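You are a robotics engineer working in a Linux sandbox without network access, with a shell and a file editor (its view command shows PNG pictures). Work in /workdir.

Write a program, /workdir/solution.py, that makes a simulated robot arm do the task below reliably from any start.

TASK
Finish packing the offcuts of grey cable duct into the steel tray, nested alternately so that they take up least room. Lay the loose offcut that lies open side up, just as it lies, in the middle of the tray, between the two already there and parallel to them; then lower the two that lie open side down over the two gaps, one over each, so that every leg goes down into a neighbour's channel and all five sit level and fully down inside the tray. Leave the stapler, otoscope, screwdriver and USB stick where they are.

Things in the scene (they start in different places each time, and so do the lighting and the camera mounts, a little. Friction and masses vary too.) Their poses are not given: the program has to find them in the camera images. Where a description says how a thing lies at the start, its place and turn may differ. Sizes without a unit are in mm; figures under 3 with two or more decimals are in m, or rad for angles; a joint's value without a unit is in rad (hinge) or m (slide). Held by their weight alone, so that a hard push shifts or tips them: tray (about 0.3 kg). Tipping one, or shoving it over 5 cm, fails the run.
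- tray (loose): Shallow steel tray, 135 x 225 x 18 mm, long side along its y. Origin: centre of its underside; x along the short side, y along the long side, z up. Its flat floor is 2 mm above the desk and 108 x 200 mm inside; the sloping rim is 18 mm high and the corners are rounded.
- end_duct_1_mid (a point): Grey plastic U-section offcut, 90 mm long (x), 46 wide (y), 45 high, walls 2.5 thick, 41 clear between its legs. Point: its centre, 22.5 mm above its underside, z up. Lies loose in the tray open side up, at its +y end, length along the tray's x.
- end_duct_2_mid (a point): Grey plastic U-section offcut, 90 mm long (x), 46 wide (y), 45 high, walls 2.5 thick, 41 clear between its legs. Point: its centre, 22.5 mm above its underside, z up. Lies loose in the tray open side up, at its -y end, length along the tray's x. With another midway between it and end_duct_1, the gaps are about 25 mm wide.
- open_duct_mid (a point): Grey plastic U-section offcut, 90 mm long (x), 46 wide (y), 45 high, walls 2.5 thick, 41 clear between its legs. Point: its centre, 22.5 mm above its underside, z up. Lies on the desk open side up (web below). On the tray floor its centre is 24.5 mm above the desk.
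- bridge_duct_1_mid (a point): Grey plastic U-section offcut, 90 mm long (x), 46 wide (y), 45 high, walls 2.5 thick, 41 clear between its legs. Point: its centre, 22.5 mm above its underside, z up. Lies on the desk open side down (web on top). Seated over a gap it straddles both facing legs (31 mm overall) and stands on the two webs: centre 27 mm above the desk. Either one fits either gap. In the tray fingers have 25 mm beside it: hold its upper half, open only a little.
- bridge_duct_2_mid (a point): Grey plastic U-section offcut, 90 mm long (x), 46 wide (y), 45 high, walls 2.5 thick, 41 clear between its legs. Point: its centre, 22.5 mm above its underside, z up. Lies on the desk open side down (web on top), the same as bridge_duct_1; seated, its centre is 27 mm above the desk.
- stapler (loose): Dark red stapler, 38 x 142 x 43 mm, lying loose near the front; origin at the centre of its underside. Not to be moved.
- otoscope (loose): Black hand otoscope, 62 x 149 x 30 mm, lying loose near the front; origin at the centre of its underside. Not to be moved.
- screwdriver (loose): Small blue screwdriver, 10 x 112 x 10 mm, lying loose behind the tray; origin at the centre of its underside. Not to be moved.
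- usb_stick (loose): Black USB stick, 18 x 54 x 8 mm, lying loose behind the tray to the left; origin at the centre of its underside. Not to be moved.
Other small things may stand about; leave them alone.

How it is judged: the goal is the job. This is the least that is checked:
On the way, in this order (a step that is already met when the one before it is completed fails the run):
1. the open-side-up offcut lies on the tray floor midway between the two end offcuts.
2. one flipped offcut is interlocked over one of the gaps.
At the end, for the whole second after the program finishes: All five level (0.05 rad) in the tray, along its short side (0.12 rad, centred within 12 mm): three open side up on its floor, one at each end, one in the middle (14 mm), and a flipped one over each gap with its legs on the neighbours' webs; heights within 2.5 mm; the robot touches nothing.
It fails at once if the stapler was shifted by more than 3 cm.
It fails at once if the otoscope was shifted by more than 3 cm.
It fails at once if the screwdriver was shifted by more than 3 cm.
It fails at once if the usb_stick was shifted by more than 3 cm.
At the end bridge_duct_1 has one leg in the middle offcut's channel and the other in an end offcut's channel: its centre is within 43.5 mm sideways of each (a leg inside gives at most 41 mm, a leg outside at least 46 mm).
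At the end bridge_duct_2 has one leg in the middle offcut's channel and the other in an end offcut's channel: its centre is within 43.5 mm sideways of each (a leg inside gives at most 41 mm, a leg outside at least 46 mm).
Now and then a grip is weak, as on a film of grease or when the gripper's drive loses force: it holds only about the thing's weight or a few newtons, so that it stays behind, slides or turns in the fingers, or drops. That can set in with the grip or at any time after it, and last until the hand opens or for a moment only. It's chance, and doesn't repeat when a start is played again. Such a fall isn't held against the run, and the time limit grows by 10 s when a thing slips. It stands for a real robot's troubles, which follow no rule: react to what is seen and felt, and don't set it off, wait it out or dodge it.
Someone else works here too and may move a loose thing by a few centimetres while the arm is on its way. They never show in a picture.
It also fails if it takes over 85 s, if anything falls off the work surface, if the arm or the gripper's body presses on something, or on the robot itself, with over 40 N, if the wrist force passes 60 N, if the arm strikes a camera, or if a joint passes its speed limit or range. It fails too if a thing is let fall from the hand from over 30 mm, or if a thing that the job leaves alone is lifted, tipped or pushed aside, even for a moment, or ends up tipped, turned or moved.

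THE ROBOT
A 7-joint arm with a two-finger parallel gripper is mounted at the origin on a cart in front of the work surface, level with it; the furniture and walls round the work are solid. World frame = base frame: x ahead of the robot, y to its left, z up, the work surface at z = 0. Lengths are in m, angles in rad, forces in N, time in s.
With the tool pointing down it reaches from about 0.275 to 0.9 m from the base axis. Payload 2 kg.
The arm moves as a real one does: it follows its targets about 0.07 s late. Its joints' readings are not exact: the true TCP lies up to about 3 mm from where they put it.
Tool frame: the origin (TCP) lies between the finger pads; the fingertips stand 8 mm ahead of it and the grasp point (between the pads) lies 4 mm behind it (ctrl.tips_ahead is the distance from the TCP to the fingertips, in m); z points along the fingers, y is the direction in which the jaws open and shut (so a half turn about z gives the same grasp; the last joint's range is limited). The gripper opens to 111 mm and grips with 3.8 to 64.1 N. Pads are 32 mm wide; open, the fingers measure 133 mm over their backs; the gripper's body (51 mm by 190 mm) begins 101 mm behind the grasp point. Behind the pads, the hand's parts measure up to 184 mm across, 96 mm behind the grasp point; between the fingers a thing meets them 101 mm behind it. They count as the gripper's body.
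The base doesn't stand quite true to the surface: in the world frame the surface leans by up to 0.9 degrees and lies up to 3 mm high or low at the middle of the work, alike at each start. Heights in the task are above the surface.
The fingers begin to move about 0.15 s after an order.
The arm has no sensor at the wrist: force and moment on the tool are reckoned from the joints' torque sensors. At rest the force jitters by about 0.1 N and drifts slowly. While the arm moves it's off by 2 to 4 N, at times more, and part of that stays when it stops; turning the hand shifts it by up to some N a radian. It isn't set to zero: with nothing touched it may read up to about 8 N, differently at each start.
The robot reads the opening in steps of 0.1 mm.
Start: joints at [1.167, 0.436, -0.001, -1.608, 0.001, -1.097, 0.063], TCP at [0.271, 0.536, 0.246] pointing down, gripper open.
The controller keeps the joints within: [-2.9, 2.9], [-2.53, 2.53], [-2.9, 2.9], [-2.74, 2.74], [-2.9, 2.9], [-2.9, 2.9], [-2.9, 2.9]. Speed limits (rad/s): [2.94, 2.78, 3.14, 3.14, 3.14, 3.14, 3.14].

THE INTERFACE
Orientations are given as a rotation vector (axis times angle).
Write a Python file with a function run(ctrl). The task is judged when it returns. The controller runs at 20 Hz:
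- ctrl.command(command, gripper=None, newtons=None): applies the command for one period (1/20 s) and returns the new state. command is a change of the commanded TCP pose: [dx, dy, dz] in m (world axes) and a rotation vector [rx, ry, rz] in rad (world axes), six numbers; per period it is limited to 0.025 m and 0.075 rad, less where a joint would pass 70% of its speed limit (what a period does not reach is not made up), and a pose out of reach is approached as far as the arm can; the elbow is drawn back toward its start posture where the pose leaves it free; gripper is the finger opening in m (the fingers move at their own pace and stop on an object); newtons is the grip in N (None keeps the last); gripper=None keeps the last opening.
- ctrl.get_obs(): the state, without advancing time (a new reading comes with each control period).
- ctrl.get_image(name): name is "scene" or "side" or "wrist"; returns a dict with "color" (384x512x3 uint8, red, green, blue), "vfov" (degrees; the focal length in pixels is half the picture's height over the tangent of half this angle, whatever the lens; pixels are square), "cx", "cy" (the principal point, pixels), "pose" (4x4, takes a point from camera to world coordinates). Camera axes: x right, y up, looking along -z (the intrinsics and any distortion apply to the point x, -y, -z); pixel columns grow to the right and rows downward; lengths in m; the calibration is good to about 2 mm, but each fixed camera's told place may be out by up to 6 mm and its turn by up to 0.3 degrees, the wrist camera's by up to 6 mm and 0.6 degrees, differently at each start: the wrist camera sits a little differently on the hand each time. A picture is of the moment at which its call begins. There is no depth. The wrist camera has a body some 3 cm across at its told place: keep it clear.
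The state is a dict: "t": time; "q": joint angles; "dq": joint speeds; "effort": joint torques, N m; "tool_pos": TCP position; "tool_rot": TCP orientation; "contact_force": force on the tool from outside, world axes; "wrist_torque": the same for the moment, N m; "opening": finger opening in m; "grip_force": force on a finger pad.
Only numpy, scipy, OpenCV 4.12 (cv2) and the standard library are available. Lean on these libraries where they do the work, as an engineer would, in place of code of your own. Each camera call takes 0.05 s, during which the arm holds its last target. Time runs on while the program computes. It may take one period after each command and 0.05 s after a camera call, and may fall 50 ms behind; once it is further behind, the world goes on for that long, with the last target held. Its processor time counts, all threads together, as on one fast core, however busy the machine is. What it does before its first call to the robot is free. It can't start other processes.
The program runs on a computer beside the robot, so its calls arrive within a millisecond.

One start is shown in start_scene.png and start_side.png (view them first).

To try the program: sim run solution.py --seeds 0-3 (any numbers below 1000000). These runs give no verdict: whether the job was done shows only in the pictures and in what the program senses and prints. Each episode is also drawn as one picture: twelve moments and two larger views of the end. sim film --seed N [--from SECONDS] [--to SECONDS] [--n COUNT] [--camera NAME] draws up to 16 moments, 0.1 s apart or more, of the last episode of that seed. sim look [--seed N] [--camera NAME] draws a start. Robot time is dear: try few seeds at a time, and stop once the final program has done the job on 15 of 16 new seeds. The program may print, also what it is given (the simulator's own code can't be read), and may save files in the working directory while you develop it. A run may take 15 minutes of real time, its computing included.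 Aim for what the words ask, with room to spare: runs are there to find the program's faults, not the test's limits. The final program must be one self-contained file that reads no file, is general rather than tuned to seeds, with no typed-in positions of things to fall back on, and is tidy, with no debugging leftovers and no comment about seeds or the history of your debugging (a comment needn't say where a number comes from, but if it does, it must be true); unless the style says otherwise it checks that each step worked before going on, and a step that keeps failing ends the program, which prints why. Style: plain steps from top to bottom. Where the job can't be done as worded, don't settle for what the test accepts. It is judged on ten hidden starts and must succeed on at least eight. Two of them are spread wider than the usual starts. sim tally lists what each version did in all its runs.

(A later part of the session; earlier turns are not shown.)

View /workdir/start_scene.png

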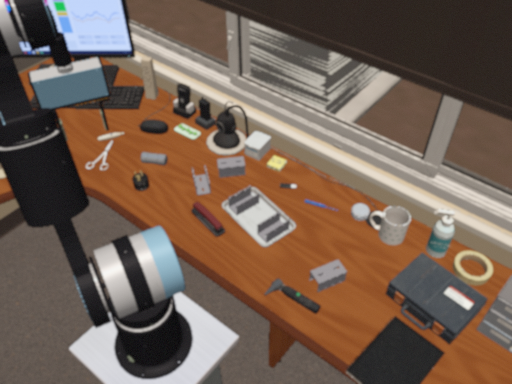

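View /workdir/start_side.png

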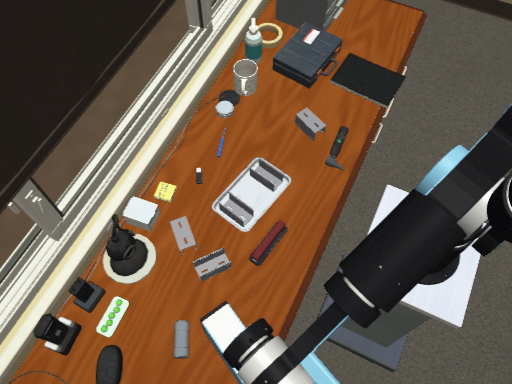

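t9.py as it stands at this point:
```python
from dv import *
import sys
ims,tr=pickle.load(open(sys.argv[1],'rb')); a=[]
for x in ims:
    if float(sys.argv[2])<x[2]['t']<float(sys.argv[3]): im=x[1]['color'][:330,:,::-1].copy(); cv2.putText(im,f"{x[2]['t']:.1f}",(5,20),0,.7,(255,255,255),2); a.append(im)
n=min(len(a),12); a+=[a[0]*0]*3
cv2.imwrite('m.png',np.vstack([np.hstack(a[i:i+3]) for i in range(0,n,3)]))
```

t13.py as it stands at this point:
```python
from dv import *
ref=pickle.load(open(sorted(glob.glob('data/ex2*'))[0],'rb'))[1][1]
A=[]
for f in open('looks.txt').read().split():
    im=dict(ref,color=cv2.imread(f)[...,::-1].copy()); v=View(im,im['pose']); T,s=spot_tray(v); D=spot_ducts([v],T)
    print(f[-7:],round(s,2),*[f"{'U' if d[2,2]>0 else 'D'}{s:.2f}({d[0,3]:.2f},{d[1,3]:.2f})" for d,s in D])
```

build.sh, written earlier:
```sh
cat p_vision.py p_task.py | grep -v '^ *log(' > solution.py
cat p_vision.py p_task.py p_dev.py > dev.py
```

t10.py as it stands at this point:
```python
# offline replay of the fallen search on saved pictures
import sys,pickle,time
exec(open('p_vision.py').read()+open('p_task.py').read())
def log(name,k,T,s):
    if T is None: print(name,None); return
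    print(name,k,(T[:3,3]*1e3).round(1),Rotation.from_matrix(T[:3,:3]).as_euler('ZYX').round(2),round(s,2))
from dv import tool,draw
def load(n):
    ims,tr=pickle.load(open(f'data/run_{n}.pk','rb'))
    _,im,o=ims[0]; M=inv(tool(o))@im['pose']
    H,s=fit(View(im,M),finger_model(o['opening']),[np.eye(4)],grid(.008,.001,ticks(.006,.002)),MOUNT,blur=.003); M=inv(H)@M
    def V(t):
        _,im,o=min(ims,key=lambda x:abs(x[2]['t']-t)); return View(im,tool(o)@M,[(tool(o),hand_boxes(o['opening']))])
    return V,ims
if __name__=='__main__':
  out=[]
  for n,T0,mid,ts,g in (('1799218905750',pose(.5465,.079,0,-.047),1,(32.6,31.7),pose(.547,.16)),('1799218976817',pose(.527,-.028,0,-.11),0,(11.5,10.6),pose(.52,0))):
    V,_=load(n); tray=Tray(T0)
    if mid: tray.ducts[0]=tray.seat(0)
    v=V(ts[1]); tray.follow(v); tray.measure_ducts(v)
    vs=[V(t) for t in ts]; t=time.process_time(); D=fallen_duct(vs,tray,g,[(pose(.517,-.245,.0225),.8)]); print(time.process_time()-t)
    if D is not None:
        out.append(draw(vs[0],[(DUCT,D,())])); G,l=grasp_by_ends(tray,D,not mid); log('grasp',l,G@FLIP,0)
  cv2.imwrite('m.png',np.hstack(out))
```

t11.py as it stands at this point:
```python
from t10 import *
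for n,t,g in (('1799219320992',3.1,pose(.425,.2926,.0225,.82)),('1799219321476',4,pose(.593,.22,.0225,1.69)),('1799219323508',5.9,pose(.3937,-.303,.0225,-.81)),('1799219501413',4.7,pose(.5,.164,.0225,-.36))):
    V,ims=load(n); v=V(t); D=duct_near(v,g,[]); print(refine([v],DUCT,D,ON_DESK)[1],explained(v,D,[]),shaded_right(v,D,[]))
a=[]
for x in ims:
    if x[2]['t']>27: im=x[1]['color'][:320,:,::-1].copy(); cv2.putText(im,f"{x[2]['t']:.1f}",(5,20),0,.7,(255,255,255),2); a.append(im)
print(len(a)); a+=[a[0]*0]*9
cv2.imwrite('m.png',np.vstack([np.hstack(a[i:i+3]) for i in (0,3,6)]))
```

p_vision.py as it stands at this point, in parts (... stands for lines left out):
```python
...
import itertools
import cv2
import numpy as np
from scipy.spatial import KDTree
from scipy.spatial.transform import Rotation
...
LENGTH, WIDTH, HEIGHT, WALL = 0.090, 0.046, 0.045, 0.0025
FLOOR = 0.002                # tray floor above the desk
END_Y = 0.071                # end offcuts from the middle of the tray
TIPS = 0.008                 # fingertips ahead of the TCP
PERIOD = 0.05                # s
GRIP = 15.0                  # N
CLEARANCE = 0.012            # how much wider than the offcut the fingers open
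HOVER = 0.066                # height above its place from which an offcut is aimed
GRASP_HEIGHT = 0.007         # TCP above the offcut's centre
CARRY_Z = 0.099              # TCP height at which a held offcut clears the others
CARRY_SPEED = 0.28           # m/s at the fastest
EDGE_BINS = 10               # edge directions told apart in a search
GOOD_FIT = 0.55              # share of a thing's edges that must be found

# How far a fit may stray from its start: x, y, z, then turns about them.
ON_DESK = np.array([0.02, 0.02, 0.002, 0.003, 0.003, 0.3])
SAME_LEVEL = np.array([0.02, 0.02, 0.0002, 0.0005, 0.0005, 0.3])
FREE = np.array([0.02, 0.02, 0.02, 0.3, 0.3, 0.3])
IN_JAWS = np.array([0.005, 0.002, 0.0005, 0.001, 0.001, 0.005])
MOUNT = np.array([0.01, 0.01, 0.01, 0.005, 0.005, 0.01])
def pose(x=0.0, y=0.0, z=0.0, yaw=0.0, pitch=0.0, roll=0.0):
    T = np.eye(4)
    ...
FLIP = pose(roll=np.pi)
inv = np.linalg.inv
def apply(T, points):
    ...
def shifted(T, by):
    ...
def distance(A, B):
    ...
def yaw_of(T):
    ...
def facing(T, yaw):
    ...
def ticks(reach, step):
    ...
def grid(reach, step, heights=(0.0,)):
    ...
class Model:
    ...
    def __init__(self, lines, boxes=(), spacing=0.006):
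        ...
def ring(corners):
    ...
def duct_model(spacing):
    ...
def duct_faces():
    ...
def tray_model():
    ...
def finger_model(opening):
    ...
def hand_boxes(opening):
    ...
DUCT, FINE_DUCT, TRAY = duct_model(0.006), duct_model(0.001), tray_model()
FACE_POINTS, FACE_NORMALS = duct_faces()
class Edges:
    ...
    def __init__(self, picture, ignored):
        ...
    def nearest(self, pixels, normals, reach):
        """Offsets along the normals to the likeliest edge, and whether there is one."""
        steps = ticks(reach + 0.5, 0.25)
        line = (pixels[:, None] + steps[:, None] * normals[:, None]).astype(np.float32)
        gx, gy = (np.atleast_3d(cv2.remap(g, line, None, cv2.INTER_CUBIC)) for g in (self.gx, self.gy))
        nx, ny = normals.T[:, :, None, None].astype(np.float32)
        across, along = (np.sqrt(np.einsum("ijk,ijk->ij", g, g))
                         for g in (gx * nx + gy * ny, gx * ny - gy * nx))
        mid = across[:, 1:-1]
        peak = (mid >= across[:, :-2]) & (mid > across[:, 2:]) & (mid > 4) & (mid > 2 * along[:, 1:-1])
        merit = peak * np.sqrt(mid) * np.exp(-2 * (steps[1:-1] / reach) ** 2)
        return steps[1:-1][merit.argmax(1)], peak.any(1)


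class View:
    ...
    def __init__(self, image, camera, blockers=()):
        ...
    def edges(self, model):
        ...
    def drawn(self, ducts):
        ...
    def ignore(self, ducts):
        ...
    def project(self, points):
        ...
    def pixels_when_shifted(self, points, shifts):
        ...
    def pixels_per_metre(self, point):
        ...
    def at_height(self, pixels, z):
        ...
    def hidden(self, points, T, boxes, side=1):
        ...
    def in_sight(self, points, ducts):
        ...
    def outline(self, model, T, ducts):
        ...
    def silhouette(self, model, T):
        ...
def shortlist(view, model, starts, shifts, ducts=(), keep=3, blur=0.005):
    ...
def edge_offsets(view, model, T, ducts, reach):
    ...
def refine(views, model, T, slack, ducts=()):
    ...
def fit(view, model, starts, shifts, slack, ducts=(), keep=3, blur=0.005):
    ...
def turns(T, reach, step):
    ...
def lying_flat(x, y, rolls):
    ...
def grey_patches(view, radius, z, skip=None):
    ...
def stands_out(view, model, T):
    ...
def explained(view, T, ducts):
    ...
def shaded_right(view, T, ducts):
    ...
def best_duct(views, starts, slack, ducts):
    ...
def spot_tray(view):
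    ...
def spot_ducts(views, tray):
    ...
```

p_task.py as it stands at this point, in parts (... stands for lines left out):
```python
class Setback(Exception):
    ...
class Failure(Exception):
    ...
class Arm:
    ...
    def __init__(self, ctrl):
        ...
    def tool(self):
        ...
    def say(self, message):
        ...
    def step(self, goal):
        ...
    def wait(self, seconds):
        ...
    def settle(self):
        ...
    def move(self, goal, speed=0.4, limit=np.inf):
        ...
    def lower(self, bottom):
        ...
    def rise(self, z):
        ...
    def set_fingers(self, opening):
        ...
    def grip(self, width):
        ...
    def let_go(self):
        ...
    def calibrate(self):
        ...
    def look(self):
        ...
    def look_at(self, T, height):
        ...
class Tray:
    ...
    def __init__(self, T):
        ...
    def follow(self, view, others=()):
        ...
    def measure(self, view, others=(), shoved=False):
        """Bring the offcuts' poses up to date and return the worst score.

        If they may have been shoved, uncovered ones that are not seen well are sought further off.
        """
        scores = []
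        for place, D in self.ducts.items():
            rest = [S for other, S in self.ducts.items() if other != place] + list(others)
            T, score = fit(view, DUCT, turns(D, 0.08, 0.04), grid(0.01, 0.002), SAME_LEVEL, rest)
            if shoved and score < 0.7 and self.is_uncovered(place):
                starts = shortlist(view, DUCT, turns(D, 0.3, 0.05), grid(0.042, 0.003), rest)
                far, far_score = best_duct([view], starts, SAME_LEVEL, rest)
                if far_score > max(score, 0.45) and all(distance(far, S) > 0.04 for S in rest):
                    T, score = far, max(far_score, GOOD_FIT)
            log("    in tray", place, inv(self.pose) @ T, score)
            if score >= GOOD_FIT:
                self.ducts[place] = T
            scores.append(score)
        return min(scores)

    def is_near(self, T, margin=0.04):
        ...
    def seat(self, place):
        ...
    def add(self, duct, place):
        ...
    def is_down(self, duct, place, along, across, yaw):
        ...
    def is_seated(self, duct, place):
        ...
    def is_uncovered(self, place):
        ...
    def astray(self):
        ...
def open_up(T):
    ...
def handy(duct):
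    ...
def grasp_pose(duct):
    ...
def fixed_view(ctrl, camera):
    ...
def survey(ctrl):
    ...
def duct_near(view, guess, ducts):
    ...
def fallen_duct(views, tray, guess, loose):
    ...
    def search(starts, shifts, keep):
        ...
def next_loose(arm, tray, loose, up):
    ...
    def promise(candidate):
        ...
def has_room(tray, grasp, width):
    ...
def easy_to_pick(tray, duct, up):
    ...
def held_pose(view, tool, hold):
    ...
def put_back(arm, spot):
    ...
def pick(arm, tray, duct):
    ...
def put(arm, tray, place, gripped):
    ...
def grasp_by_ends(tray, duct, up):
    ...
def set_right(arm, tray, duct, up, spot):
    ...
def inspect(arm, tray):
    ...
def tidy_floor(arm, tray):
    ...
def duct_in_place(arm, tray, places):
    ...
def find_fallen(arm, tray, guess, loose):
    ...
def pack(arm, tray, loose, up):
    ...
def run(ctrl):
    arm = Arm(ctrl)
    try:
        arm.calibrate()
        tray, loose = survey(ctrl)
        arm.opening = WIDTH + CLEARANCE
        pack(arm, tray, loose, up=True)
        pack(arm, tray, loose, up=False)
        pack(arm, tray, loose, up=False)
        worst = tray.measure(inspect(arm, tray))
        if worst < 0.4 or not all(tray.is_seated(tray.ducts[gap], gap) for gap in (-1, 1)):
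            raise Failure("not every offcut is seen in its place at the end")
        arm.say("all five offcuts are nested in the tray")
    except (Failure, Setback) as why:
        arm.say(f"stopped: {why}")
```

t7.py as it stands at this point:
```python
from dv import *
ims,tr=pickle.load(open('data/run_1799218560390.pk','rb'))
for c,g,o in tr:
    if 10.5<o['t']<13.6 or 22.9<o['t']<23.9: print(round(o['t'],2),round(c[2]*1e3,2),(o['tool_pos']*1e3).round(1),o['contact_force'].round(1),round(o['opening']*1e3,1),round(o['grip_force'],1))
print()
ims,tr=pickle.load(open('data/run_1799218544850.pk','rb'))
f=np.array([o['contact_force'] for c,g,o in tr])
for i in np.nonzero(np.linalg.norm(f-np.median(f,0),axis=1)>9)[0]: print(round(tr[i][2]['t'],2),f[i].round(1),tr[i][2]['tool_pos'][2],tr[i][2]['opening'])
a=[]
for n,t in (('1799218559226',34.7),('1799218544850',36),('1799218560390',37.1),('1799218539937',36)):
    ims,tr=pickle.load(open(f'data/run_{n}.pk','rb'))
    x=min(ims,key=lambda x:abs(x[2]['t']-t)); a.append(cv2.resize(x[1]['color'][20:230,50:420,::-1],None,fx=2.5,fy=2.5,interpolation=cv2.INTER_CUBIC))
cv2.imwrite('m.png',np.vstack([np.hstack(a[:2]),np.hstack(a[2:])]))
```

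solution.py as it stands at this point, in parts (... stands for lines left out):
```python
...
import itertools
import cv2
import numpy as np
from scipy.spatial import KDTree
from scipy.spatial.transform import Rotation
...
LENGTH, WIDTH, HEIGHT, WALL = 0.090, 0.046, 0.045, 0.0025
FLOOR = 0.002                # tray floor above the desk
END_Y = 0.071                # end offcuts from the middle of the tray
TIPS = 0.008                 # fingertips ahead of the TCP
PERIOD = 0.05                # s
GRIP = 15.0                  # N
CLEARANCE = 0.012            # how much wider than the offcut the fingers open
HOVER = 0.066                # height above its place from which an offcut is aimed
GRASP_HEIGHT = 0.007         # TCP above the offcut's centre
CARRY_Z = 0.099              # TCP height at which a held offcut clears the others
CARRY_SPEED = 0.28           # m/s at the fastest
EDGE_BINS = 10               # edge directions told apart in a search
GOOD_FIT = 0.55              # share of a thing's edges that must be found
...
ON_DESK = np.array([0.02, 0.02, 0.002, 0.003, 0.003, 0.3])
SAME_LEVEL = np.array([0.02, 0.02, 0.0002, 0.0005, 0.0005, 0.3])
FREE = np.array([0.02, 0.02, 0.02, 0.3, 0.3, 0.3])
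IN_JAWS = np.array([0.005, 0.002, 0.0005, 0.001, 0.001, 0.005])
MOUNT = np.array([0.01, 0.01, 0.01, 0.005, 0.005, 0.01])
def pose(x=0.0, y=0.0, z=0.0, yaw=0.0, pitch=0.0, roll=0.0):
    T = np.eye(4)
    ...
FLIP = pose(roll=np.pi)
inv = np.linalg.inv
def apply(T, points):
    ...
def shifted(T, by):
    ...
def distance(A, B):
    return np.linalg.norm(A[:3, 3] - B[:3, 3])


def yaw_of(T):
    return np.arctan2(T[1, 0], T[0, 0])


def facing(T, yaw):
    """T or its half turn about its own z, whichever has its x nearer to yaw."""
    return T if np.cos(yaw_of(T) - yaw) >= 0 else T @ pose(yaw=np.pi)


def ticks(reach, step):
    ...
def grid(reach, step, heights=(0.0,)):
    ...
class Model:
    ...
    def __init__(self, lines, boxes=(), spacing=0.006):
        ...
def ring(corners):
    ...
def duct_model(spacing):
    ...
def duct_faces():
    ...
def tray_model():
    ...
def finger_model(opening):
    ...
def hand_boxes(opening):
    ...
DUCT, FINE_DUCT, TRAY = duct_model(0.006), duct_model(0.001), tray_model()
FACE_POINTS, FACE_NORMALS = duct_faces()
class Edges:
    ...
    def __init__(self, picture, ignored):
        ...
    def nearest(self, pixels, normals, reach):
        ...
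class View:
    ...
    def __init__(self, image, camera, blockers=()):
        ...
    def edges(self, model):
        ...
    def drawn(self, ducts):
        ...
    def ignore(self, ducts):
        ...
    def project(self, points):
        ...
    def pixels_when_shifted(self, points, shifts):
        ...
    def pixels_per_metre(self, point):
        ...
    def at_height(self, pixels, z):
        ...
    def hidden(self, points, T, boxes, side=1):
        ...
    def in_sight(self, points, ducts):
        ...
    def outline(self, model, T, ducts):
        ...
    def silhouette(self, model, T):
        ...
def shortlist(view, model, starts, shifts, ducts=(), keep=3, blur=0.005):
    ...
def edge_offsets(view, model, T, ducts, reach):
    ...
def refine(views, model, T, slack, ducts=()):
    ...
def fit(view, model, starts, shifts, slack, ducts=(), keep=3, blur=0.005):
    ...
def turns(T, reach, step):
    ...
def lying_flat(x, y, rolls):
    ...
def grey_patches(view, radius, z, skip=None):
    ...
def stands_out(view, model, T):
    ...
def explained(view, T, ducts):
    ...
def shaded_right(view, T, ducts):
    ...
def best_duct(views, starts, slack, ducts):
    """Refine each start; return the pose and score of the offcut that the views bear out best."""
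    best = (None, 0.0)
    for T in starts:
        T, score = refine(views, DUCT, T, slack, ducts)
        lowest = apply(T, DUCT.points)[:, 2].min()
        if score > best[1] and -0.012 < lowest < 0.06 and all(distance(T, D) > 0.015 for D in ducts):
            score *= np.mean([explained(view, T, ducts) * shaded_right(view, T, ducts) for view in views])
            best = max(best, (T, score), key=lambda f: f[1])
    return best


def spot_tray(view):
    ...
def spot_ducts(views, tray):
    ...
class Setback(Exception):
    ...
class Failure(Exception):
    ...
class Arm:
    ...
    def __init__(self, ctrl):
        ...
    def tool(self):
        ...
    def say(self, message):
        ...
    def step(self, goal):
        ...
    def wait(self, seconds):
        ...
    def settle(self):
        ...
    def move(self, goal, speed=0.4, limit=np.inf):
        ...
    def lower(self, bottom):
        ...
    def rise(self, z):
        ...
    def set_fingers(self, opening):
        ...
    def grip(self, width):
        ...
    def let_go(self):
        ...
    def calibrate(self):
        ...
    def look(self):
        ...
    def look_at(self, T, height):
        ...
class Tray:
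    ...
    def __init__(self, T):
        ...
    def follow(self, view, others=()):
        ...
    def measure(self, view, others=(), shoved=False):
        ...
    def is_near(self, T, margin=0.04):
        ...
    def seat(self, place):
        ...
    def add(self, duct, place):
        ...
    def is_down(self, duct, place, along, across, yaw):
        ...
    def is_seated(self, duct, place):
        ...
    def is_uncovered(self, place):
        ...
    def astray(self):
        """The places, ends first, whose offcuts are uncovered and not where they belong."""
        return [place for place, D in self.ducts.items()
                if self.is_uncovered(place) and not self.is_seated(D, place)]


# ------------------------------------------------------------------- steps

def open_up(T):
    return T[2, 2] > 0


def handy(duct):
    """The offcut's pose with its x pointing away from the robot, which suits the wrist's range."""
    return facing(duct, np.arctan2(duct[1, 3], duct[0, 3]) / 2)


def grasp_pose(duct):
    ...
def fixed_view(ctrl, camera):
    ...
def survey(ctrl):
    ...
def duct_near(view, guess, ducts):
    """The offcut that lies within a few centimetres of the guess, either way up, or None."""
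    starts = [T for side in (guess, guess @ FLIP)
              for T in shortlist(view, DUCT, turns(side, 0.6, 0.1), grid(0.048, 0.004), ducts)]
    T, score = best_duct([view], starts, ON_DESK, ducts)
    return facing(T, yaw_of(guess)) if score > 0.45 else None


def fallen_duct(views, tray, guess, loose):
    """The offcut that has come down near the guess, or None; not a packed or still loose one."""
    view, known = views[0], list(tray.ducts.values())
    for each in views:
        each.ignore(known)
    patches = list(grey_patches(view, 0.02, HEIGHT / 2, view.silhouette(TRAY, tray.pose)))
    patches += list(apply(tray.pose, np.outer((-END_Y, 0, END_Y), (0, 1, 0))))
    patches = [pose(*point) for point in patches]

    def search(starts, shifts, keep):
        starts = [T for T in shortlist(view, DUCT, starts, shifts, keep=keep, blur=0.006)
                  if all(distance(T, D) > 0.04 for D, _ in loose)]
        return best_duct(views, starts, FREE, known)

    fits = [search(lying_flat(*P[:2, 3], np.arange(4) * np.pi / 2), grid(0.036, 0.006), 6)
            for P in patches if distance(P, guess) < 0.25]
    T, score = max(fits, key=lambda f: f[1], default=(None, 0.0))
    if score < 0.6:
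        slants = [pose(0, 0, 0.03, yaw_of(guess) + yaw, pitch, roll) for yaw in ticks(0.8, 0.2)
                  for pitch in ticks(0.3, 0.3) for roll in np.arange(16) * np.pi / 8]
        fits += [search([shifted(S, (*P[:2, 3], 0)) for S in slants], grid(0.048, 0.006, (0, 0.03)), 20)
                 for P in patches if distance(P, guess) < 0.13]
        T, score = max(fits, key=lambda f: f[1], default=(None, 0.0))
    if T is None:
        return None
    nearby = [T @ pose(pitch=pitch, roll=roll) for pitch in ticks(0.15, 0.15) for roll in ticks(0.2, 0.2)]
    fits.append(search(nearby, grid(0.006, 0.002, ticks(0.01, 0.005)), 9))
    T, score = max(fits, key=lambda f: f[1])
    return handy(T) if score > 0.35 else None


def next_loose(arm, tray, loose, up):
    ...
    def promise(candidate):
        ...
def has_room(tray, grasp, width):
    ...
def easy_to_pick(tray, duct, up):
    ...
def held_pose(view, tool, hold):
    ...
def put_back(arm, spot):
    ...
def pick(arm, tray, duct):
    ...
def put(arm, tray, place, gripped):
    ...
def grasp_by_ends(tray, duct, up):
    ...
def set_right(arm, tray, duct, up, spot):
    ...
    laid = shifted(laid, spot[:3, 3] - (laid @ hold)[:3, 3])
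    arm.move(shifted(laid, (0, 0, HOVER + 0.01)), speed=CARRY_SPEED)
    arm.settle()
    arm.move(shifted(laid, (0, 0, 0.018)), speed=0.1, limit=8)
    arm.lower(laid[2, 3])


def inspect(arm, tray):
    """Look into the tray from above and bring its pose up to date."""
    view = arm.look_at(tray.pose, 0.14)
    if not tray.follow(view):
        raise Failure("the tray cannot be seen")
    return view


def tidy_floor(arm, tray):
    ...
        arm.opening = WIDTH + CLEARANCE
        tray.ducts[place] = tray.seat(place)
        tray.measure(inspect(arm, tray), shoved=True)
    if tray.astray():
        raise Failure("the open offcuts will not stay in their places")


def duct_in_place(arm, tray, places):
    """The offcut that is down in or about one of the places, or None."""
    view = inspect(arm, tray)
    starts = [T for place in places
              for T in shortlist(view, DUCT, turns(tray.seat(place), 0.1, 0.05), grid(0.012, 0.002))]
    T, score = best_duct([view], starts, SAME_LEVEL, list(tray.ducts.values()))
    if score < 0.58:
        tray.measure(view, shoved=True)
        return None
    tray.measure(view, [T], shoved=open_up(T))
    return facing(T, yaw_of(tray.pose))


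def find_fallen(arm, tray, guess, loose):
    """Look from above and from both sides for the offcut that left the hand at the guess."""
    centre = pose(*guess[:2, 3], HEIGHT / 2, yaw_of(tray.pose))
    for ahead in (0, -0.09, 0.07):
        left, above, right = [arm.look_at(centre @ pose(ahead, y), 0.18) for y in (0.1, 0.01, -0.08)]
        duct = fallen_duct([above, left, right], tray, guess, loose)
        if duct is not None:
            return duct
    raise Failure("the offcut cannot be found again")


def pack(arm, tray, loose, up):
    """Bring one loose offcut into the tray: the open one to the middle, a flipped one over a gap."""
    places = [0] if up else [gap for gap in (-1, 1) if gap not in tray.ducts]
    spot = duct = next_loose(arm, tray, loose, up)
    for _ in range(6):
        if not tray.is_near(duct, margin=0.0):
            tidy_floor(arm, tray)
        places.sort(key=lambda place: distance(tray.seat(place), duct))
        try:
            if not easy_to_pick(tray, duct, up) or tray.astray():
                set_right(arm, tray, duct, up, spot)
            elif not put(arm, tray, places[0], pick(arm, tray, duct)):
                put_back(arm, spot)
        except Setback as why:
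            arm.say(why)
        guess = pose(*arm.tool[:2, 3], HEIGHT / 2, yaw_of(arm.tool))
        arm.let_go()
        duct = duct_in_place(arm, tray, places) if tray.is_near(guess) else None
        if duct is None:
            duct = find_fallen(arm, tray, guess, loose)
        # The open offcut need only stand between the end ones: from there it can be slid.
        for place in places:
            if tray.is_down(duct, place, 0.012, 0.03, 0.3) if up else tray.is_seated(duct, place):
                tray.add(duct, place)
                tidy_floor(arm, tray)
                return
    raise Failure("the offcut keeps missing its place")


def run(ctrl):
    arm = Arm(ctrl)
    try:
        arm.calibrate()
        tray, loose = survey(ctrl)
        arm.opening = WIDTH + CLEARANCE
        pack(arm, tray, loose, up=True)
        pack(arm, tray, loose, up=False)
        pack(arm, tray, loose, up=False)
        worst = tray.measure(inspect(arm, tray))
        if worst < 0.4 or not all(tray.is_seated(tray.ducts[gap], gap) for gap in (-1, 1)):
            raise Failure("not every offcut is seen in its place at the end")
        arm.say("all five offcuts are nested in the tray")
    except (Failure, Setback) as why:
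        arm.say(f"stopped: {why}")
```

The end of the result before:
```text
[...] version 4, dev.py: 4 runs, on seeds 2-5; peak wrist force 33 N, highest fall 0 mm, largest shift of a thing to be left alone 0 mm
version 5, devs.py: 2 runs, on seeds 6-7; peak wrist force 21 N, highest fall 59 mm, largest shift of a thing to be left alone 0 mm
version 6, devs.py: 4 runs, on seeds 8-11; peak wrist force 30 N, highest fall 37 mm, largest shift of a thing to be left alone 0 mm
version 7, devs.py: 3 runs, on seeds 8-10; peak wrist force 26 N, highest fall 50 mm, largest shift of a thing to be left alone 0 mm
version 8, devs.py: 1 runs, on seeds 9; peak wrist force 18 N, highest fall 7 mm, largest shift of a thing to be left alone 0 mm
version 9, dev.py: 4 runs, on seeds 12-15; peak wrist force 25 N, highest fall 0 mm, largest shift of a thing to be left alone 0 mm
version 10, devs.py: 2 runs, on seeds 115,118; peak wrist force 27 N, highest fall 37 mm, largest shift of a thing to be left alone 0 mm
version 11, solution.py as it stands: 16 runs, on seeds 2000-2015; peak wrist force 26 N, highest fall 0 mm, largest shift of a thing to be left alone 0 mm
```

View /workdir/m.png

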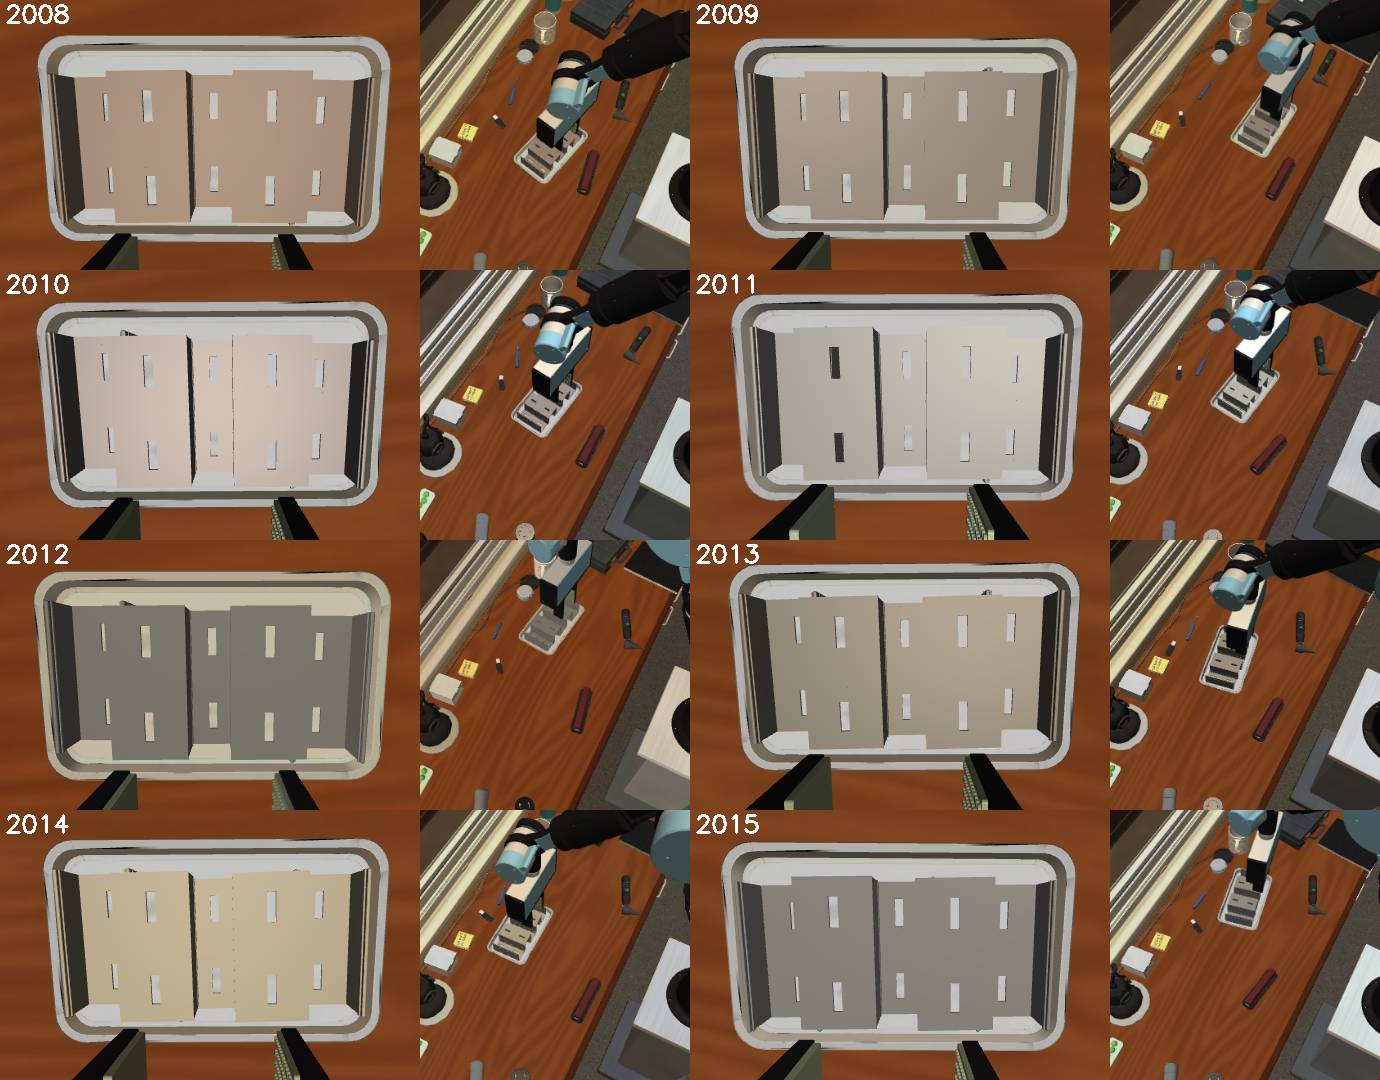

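```bash
cd /workdir; sim run dev.py --seeds 2011 > out.txt; grep -v "held\|slid 0" out.txt | tail -52; python3 t9.py $(grep -o 'data/run_.*pk' out.txt) 30 60
```

View /workdir/m.png

```text
seed 2011: ran (45.94 s, 3.94 s of it while the program computed)
  peaks (forces smoothed over 0.04 s; joint_speed as a share of its limit): {'wrist_N': 22.52, 'joint_speed': 0.32}; upsets: ['open_duct was moved 30 mm at 3.2 s']
  printed:
    4.5  near 0 (490.1,-241.8,25.9) ypr -0.261 -0.000 0.001 U s0.88
    5.7  near 0 (489.8,-242.7,25.7) ypr -0.262 -0.000 0.002 U s0.80
    9.9  tray 0 (500.9,-5.2,0.4) ypr -0.103 -0.000 0.000 U s0.99
    9.9    in tray -2 (-4.0,-72.0,24.5) ypr -0.003 -0.000 -0.000 U s0.83
    9.9    in tray 2 (1.5,71.8,24.5) ypr 0.014 -0.000 0.000 U s0.89
    12.0  down 0 (0.3,0.1,3.9) ypr 0.000 -0.001 0.000 U s0.00
    14.0  tray 0 (501.0,-4.6,0.8) ypr -0.103 -0.001 0.000 U s0.99
    14.0  check 0 (-0.8,0.4,24.6) ypr 0.008 -0.000 0.000 U s0.76
    14.0    in tray -2 (-3.5,-72.0,24.4) ypr -0.005 -0.000 -0.000 U s0.80
    14.0    in tray 2 (1.3,71.8,24.4) ypr 0.022 -0.000 0.000 U s0.86
    16.1  near 0 (573.2,211.5,24.5) ypr 1.225 0.000 0.000 D s0.97
    17.2  near 0 (573.8,211.2,24.3) ypr 1.223 0.000 0.000 D s0.92
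    21.6  tray 0 (501.3,-5.0,0.5) ypr -0.103 -0.001 0.000 U s0.99
    21.6    in tray -2 (-3.1,-71.9,24.4) ypr -0.002 -0.000 -0.000 U s0.83
    21.7    in tray 2 (1.7,71.3,24.4) ypr 0.031 -0.000 0.000 U s0.85
    21.7    in tray 0 (-0.2,-0.0,24.5) ypr 0.010 -0.000 -0.000 U s0.82
    23.9  down 0 (0.1,-0.0,-2.4) ypr 0.000 0.000 -0.000 U s0.00
    25.9  tray 0 (501.1,-4.6,0.7) ypr -0.103 -0.001 0.000 U s1.00
    25.9  check 0 (-0.2,36.2,27.0) ypr 0.023 -0.000 0.000 D s0.82
    26.0    in tray -2 (-3.6,-72.0,24.4) ypr -0.005 -0.000 -0.000 U s0.79
    26.0    in tray 2 (1.3,71.9,24.4) ypr 0.023 -0.000 0.000 U s0.86
    26.0    in tray 0 (-0.9,-0.1,24.5) ypr 0.006 -0.000 0.000 U s0.80
    27.8  near 0 (454.9,289.7,23.6) ypr -0.191 -0.000 0.000 D s0.96
    28.8  near 0 (455.2,289.0,23.6) ypr -0.191 -0.000 0.000 D s0.92
    33.8  tray 0 (500.6,-5.2,0.5) ypr -0.103 -0.001 0.000 U s0.99
    33.8    in tray -2 (-2.7,-72.4,24.4) ypr -0.001 -0.000 -0.000 U s0.82
    33.8    in tray 2 (1.4,71.6,24.4) ypr 0.014 -0.000 0.000 U s0.79
    33.8    in tray 0 (-0.2,-0.0,24.5) ypr 0.018 -0.000 0.000 U s0.53
    33.8    in tray 1 (0.1,36.0,27.0) ypr 0.027 0.000 0.000 D s0.83
    36.0  down 0 (0.2,-0.2,-2.5) ypr 0.000 0.000 0.000 U s0.00
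    38.1  tray 0 (501.1,-4.6,0.8) ypr -0.103 -0.001 -0.000 U s1.00
    38.1  check 0 (-0.2,-36.6,27.0) ypr 0.002 0.000 -0.000 D s0.58
    38.2    in tray -2 (-3.6,-72.0,24.4) ypr -0.004 -0.000 -0.000 U s0.46
    38.2    in tray 2 (1.4,71.9,24.4) ypr 0.024 -0.000 0.000 U s0.85
    38.2    in tray 0 (-0.8,6.8,24.5) ypr 0.000 -0.000 -0.000 U s0.50
    38.3    in tray 1 (-0.2,36.1,27.0) ypr 0.022 0.000 0.000 D s0.82
    42.4  flat 0 (540.4,44.7,30.9) ypr 1.459 0.070 1.468 U s0.40
    44.6  fallen 0 (517.5,29.4,35.3) ypr -0.115 -0.191 -1.408 D s0.55
    44.6 s: stopped: there is no room to grip the fallen offcut
    data/run_1799221808149.pk
seed 2011 drawn, picture: /workdir/pics/film_44_2011.png
1 run
```

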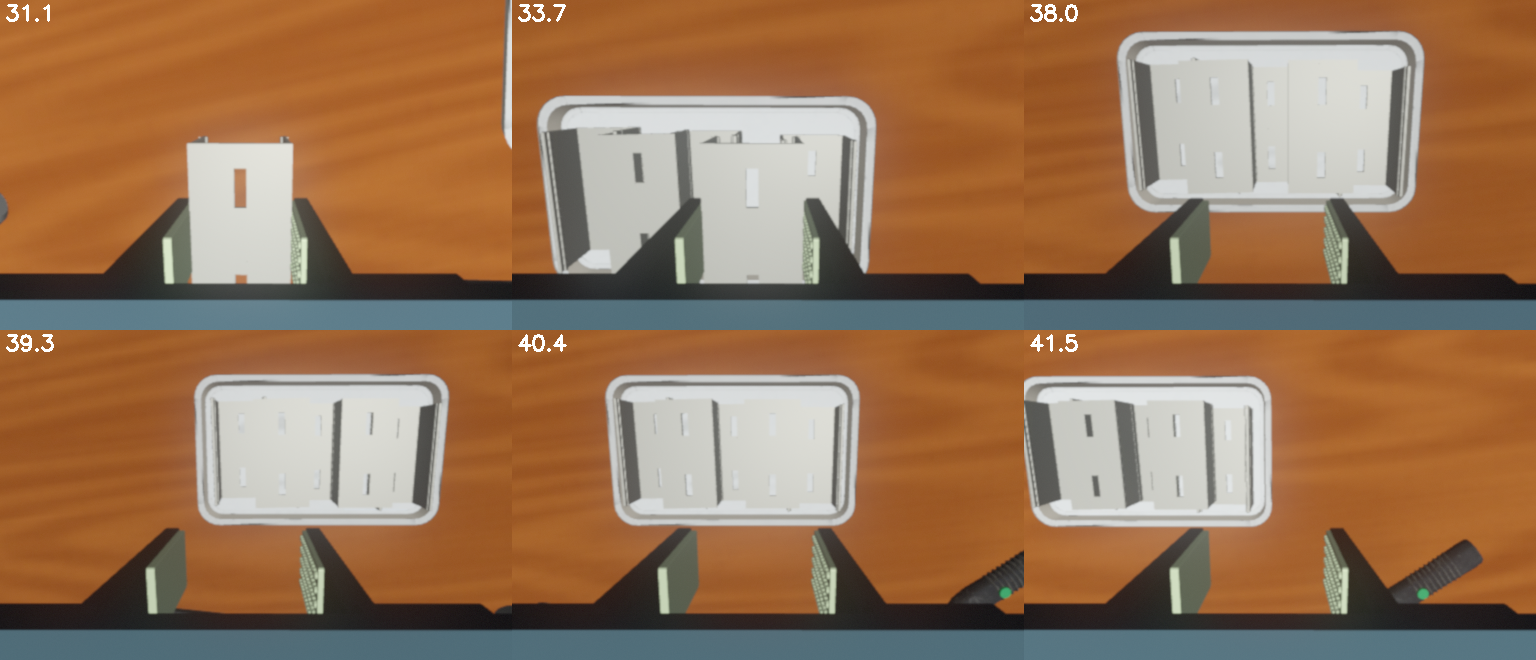

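```bash
cd /workdir; python3 - <<'E'
s=open('p_vision.py').read()
def rep(a,b):
    global s
    assert a in s, a
    s=s.replace(a,b)
rep('''        if score > best[1] and -0.012 < lowest < 0.06 and all(distance(T, D) > 0.015 for D in ducts):
''','''        apart = all(distance(T, D) > (0.015 if open_up(D) else 0.03) for D in ducts)
        if score > best[1] and -0.012 < lowest < 0.06 and apart:
''')
rep('''def facing(T, yaw):''','''def open_up(duct):
    return duct[2, 2] > 0


def facing(T, yaw):''')
open('p_vision.py','w').write(s)
s=open('p_task.py').read()
rep('''def open_up(T):
    return T[2, 2] > 0


''','')
rep('''def fallen_duct(views, tray, guess, loose):''','''def best_in_place(views, tray, places):
    """The best (pose, score) of an offcut that is down in or about one of the places."""
    starts = [T for place in places
              for T in shortlist(views[0], DUCT, turns(tray.seat(place), 0.1, 0.05), grid(0.012, 0.002))]
    return best_duct(views, starts, SAME_LEVEL, list(tray.ducts.values()))


def fallen_duct(views, tray, places, guess, loose):''')
rep('''    fits = [search(lying_flat(*P[:2, 3], np.arange(4) * np.pi / 2), grid(0.036, 0.006), 6)
            for P in patches if distance(P, guess) < 0.25]
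    T, score = max(fits, key=lambda f: f[1], default=(None, 0.0))
''','''    fits = [best_in_place(views, tray, places)]
    log("  seat", 0, *fits[0])
    fits += [search(lying_flat(*P[:2, 3], np.arange(4) * np.pi / 2), grid(0.036, 0.006), 6)
             for P in patches if distance(P, guess) < 0.25]
    T, score = max(fits, key=lambda f: f[1])
''')
rep("        T, score = max(fits, key=lambda f: f[1], default=(None, 0.0))","        T, score = max(fits, key=lambda f: f[1])")
rep('''def inspect(arm, tray):
    """Look into the tray from above and bring its pose up to date."""
    view = arm.look_at(tray.pose, 0.14)
''','''def inspect(arm, tray, place=0):
    """Look into the tray and bring its pose up to date.

    A gap is viewed from across the middle, where the dark leg of an offcut over it shows.
    """
    view = arm.look_at(tray.pose @ pose(y=0.01 - 0.02 * place), 0.14)
''')
a=s.index('def duct_in_place'); b=s.index('        tray.measure(view, shoved=True)\n        return None')
s=s[:a]+'''def duct_in_place(arm, tray, places, lowered):
    """The offcut seen down in one of the places, or None; less will do if it was lowered there."""
    view = inspect(arm, tray, places[0])
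    T, score = best_in_place([view], tray, places)
    log("  check", 0, T if T is None else inv(tray.pose) @ T, score)
    if score < (0.42 if lowered else 0.58):
'''+s[b:]
rep("def find_fallen(arm, tray, guess, loose):","def find_fallen(arm, tray, places, guess, loose):")
rep("fallen_duct([above, left, right], tray, guess, loose)","fallen_duct([above, left, right], tray, places, guess, loose)")
rep("duct = find_fallen(arm, tray, guess, loose)","duct = find_fallen(arm, tray, places, guess, loose)")
rep("duct_in_place(arm, tray, places) if","duct_in_place(arm, tray, places, lowered) if")
rep('''        try:
            if not easy_to_pick(tray, duct, up) or tray.astray():
                set_right(arm, tray, duct, up, spot)
            elif not put(arm, tray, places[0], pick(arm, tray, duct)):
                put_back(arm, spot)
''','''        lowered = False
        try:
            if easy_to_pick(tray, duct, up) and not tray.astray():
                hold = pick(arm, tray, duct)
                lowered = put(arm, tray, places[0], hold)
                if not lowered:
                    put_back(arm, spot)
            else:
                set_right(arm, tray, duct, up, spot)
''')
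rep("if worst < 0.4 or","if worst < 0.35 or")
open('p_task.py','w').write(s)
E
cat > t14.py <<'E'
from t10 import *
def setup(n,T0,t0,ducts):
    V,_=load(n); tray=Tray(T0)
    for p,y in ducts: tray.ducts[p]=tray.seat(p) if y is None else T0@pose(0,y,.0245)
    v=V(t0); tray.follow(v); tray.measure(v); return V,tray
V,tray=setup('1799221808149',pose(.5011,-.0046,.0007,-.103),25.9,((0,None),(1,None)))
for t in (38,39.3,40.4,41.5): log('single',t,*best_in_place([V(t)],tray,[-1]))
fallen_duct([V(40.4),V(39.3),V(41.5)],tray,[-1],pose(.497,-.04,.0225,-.1),[])
print('side-lying in gap'); V,tray=setup('1799219501413',pose(.534,-.043,0,-.193),27.6,((0,-.019),))
fallen_duct([V(29.9),V(28.9)],tray,[1,-1],pose(.535,0,.0225,-.19),[])
E
OMP_NUM_THREADS=1 python3 t14.py | grep -v " tray "; sh build.sh; awk 'length>110{print FNR}' solution.py; sim run dev.py --seeds 2011 | grep "seed\|check\| s: "
```

```text
single 38 [497.  -41.   27.7] [-0.1  -0.    3.14] 0.57
single 39.3 [497.4 -39.6  27.7] [-0.1  -0.    3.14] 0.59
single 40.4 [497.5 -33.9  27.8] [-0.09 -0.    3.14] 0.27
single 41.5 [496.  -39.8  27.7] [-0.1  -0.    3.14] 0.81
  seat 0 [491.3 -39.1  27.8] [-0.1  -0.    3.14] 0.37
  flat 0 [540.2  44.7  31. ] [1.46 0.07 1.47] 0.4
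  fallen 0 [518.2  25.4  61.6] [-0.12 -0.24 -1.43] 0.4
side-lying in gap
  seat 0 [536.6  -7.2  28. ] [-0.17 -0.    3.14] 0.58
  flat 0 [535.7  -7.8  25.2] [-0.16  0.04  1.55] 0.79
  fallen 0 [535.6  -7.8  25. ] [-0.16  0.04  1.55] 0.79
seed 2011: ran (41.3 s, 1.5 s of it while the program computed)
    14.9  check 0 (-0.4,0.2,24.6) ypr 0.008 -0.000 -0.000 U s0.79
    26.9  check 0 (-0.2,36.1,27.0) ypr 0.025 -0.000 0.000 D s0.79
    39.1  check 0 (-0.2,-36.3,27.0) ypr 0.001 -0.000 -0.000 D s0.54
    40.0 s: stopped: not every offcut is seen in its place at the end
seed 2011 drawn, picture: /workdir/pics/film_45_2011.png
```

```bash
cd /workdir; cat > t15.py <<'E'
from t10 import *
import glob
n=sorted(glob.glob('data/run_*.pk'))[-1][9:-3]
V,ims=load(n); tray=Tray(pose(.5011,-.0046,.0007,-.103)); tray.ducts[0]=tray.seat(0); tray.ducts[1]=tray.seat(1)
v=V(26.8); tray.follow(v); tray.measure(v); out=[]
for t in (39,40):
    v=V(t); tray.follow(v); known=[D for p,D in tray.ducts.items() if p!=-1]
    T,s=best_duct([v],shortlist(v,DUCT,turns(tray.seat(-1),.1,.05),grid(.012,.002)),SAME_LEVEL,known); log('chk',0,inv(tray.pose)@T,s); print(refine([v],DUCT,T,SAME_LEVEL,known)[1],explained(v,T,known),shaded_right(v,T,known))
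    tray.ducts[-1]=T; tray.measure(v)
    im=cv2.resize(v.rgb[...,::-1],None,fx=3,fy=3,interpolation=cv2.INTER_CUBIC)
    for D in (T,):
        p=v.outline(DUCT,D,known)[0]; off,f,w,_,_=edge_offsets(v,DUCT,D,known,2)
        for u,ff,o in zip(v.project(apply(D,p)),f,off): cv2.circle(im,tuple(((u+.5)*3).astype(int)),2,(0,200,0) if ff and abs(o)<1 else (255,0,0) if ff else (0,0,255),-1)
    out.append(im[60:680,280:1330])
cv2.imwrite('m.png',np.vstack(out))
E
OMP_NUM_THREADS=1 python3 t15.py | tail -17
```

View /workdir/m.png

```text
    in tray 1 [-0.2 36.2 27. ] [ 0.02 -0.   -3.14] 0.8
  tray 0 [501.3  -4.6   0.7] [-0.1 -0.  -0. ] 0.99
chk 0 [ -0.3 -36.3  27. ] [ 0.   -0.    3.14] 0.54
0.5517462175548357 0.9714867617107943 1.0
    in tray -2 [ -3.6 -72.3  24.5] [-0. -0. -0.] 0.79
    in tray 2 [ 1.3 71.7 24.5] [ 0.02 -0.    0.  ] 0.84
    in tray 0 [-0.4 -0.1 24.5] [-0.02  0.   -0.  ] 0.33
    in tray 1 [-0.3 35.8 27. ] [ 0.02 -0.   -3.14] 0.58
    in tray -1 [ -0.3 -36.3  27. ] [ 0.   -0.    3.14] 0.56
  tray 0 [501.1  -4.6   0.8] [-0.1 -0.  -0. ] 0.99
chk 0 [ -0.2 -35.9  27. ] [ 0.    0.   -3.14] 0.68
0.6832194656660996 1.0 1.0
    in tray -2 [ -3.5 -71.9  24.4] [-0.01 -0.   -0.  ] 0.75
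    in tray 2 [ 1.4 71.6 24.4] [ 0.02 -0.    0.  ] 0.84
    in tray 0 [-10.9  -8.9  24.5] [-0.04  0.   -0.  ] 0.3
    in tray 1 [-0.3 36.1 27. ] [ 0.02 -0.   -3.14] 0.86
    in tray -1 [ -0.2 -35.9  27. ] [ 0.    0.   -3.14] 0.68
```

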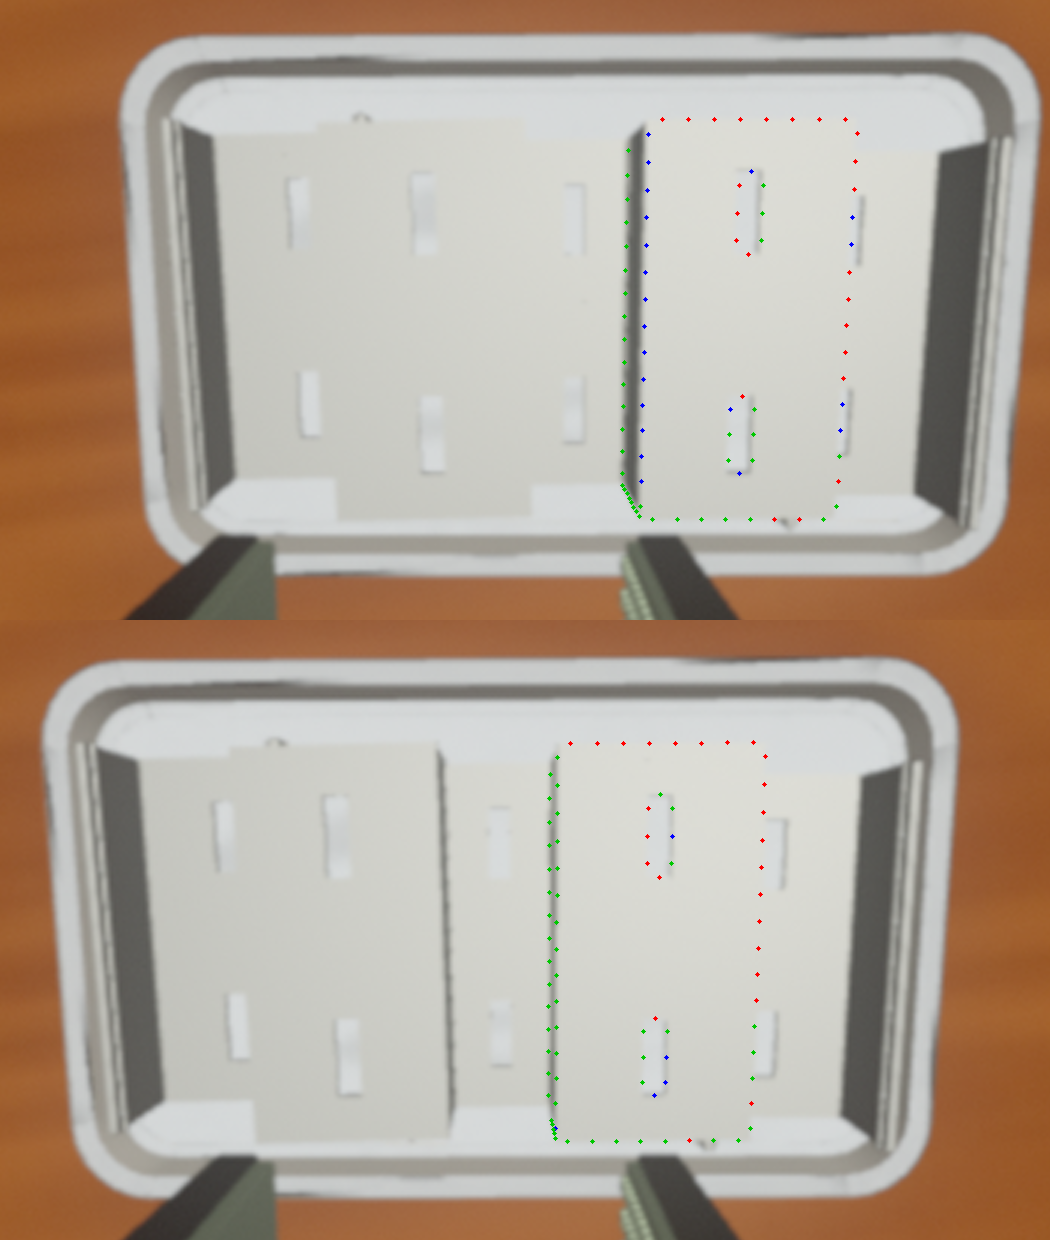

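```bash
cd /workdir; python3 - <<'E'
s=open('p_vision.py').read()
def rep(a,b):
    global s
    assert a in s, a
    s=s.replace(a,b)
rep("(mid > 4) & (mid > 2 * along[:, 1:-1])","(mid > FAINTEST) & (mid > 2 * along[:, 1:-1])")
rep('''        peak = (mid >= across[:, :-2]) & (mid > across[:, 2:]) & (mid > FAINTEST) & (mid > 2 * along[:, 1:-1])
''','''        peak = (mid >= across[:, :-2]) & (mid > across[:, 2:])
        peak &= (mid > FAINTEST) & (mid > 2 * along[:, 1:-1])
''')
rep("GOOD_FIT = 0.55","FAINTEST = 2.0               # grey levels per pixel that count as an edge\nGOOD_FIT = 0.55")
open('p_vision.py','w').write(s)
s=open('p_task.py').read()
rep("poses up to date and return the worst score.","poses up to date and return their scores by place.")
rep("scores = []","scores = {}"); rep("scores.append(score)\n        return min(scores)","scores[place] = score\n        return scores")
rep('''        worst = tray.measure(inspect(arm, tray))
        if worst < 0.35 or not all(tray.is_seated(tray.ducts[gap], gap) for gap in (-1, 1)):
''','''        scores = tray.measure(inspect(arm, tray))
        in_view = (-2, -1, 1, 2)    # the middle one is now mostly covered
        if not all(scores[place] > 0.45 and tray.is_seated(tray.ducts[place], place) for place in in_view):
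''')
rep("4. Check","4. Check") if "4. Check" in s else None
open('p_task.py','w').write(s)
E
export OMP_NUM_THREADS=1; python3 t15.py | tail -16 | grep -v "  tray"; python3 t14.py | grep -v " tray "
cat > t16.py <<'E'
from t10 import *
for n,T0,ts in (('1799218559226',pose(.4636,.0102,0,.084),(12.7,23.8,34.7)),('1799218544850',pose(.4566,.074,0,-.082),(14.6,25.3,36)),('1799219501413',pose(.534,-.043,0,-.193),(13,27.6))):
    V,_=load(n); tray=Tray(T0)
    for t in ts:
        v=V(t); tray.follow(v); places=[0] if 0 not in tray.ducts else [g for g in (-1,1) if g not in tray.ducts]
        for p in places:
            T,s=best_in_place([v],tray,[p]); print('PLACE',t,p,round(s,2))
            if s>.58: tray.add(T,p)
        tray.measure(v)
V,ims=load('1799219320992')
for t,g in ((3.1,pose(.425,.2926,.0225,.82)),(9.4,pose(.686,-.3,.0225,.09)),(10.9,pose(.58,-.483,.0225,-.14)),(15,pose(.364,.441,.0225,1.8))): duct_near(V(t),g,[])
E
python3 t16.py | grep "PLACE\|near"; python3 t13.py | awk '{print $2,$3,$4,$5,$6,$7}' | sed 's/([^)]*)//g' | paste - - -
```

```text
chk 0 [ -0.2 -35.8  27. ] [ 0.01 -0.    3.14] 0.78
0.7454186155752065 0.9961240310077519 1.0
    in tray -2 [ -3.6 -72.2  24.5] [-0.  0. -0.] 0.85
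    in tray 2 [ 1.2 71.7 24.5] [ 0.02 -0.    0.  ] 0.85
    in tray 0 [-0.5  0.5 24.5] [-0.  0. -0.] 0.48
    in tray 1 [-0.3 36.  27. ] [ 0.02 -0.   -3.14] 0.74
    in tray -1 [ -0.2 -35.8  27. ] [ 0.01 -0.    3.14] 0.78
chk 0 [ -0.2 -35.9  27. ] [ 0.    0.   -3.14] 0.89
0.8853430098653255 1.0 1.0
    in tray -2 [ -3.5 -71.9  24.4] [-0.01  0.   -0.  ] 0.84
    in tray 2 [ 1.4 71.6 24.4] [ 0.02 -0.    0.  ] 0.85
    in tray 0 [-10.5  -9.5  24.5] [-0.  0. -0.] 0.34
    in tray 1 [-0.3 36.1 27. ] [ 0.02 -0.   -3.14] 0.86
    in tray -1 [ -0.2 -35.9  27. ] [ 0.    0.   -3.14] 0.89
single 38 [497.1 -40.9  27.8] [-0.1  -0.    3.14] 0.7
single 39.3 [497.5 -39.6  27.7] [-0.1  -0.    3.14] 0.76
single 40.4 [497.4 -34.1  27.8] [-0.1  -0.    3.14] 0.39
single 41.5 [496.  -39.8  27.7] [-0.1  -0.    3.14] 0.81
  seat 0 [491.4 -39.1  27.8] [-0.1  -0.    3.14] 0.4
  flat 0 [491.4 -39.1  27.8] [-0.1  -0.    3.14] 0.4
  fallen 0 [518.6  25.8  58.5] [-0.12 -0.24 -1.43] 0.41
side-lying in gap
  seat 0 [536.6  -7.4  28. ] [-0.17 -0.    3.14] 0.61
  flat 0 [536.1  -7.8  25.7] [-0.16  0.02  1.55] 0.85
  fallen 0 [535.9  -7.8  25.7] [-0.16  0.03  1.55] 0.85
PLACE 12.7 0 0.8
PLACE 23.8 -1 0.25
PLACE 23.8 1 0.81
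PLACE 34.7 -1 0.66
PLACE 14.6 0 0.8
PLACE 25.3 -1 0.24
PLACE 25.3 1 0.82
PLACE 36 -1 0.75
PLACE 13 0 0.72
PLACE 27.6 -1 0.19
PLACE 27.6 1 0.49
  near 0 [425.2 292.6  24.9] [0.82 0.   0.  ] 0.77
  near 0 [ 685.8 -299.9   22.8] [0.08 0.   3.14] 0.1
  near 0 [ 528.8 -530.4   22.4] [-0.14 -0.    3.14] 0.28
  near 0 [352.6 473.7  22.5] [ 2.07 -0.   -0.  ] 0.03
0.91 D0.77 U0.69 D0.59  	0.84 D0.66 U0.66 D0.60  	0.86 D0.72 D0.65 U0.62  
0.91 D0.80 D0.72 U0.59  	0.83 D0.74 D0.73 U0.71 D0.30 	0.79 D0.85 D0.76 U0.57  
0.84 D0.80 U0.64 D0.64  	0.7 U0.69 D0.67 D0.65  	0.83 D0.72 U0.67 D0.66  
0.9 D0.87 D0.66 U0.62  	0.93 D0.74 D0.67 U0.66  	0.88 D0.74 D0.66 U0.58  
0.93 D0.83 D0.81 U0.73  	0.8 D0.69 U0.67 D0.61  	0.92 D0.83 U0.66 D0.64  
0.73 D0.73 D0.68 U0.65  	0.9 D0.81 D0.72 U0.68  	0.82 D0.80 D0.77 U0.64 U0.30 
0.81 D0.67 U0.62 D0.34  	0.73 D0.77 U0.67 D0.61  	0.89 D0.72 D0.71 U0.53  
0.77 D0.81 D0.59 U0.57  	0.89 D0.82 D0.67 U0.62  	0.95 D0.86 U0.70 D0.68  
0.94 D0.86 U0.70 D0.70  	0.92 D0.73 U0.68 D0.60  	0.88 D0.86 U0.73 D0.62  
0.91 D0.78 U0.58 D0.46  	0.69 D0.69 D0.68 U0.62  	0.69 D0.64 D0.60 U0.58  
0.94 D0.79 D0.65 U0.63  	0.79 D0.83 U0.66 D0.64  	0.91 D0.77 U0.58 D0.49  
0.89 D0.81 D0.75 U0.67  	0.71 D0.67 U0.67 D0.63  	0.93 D0.76 D0.67 U0.56
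```

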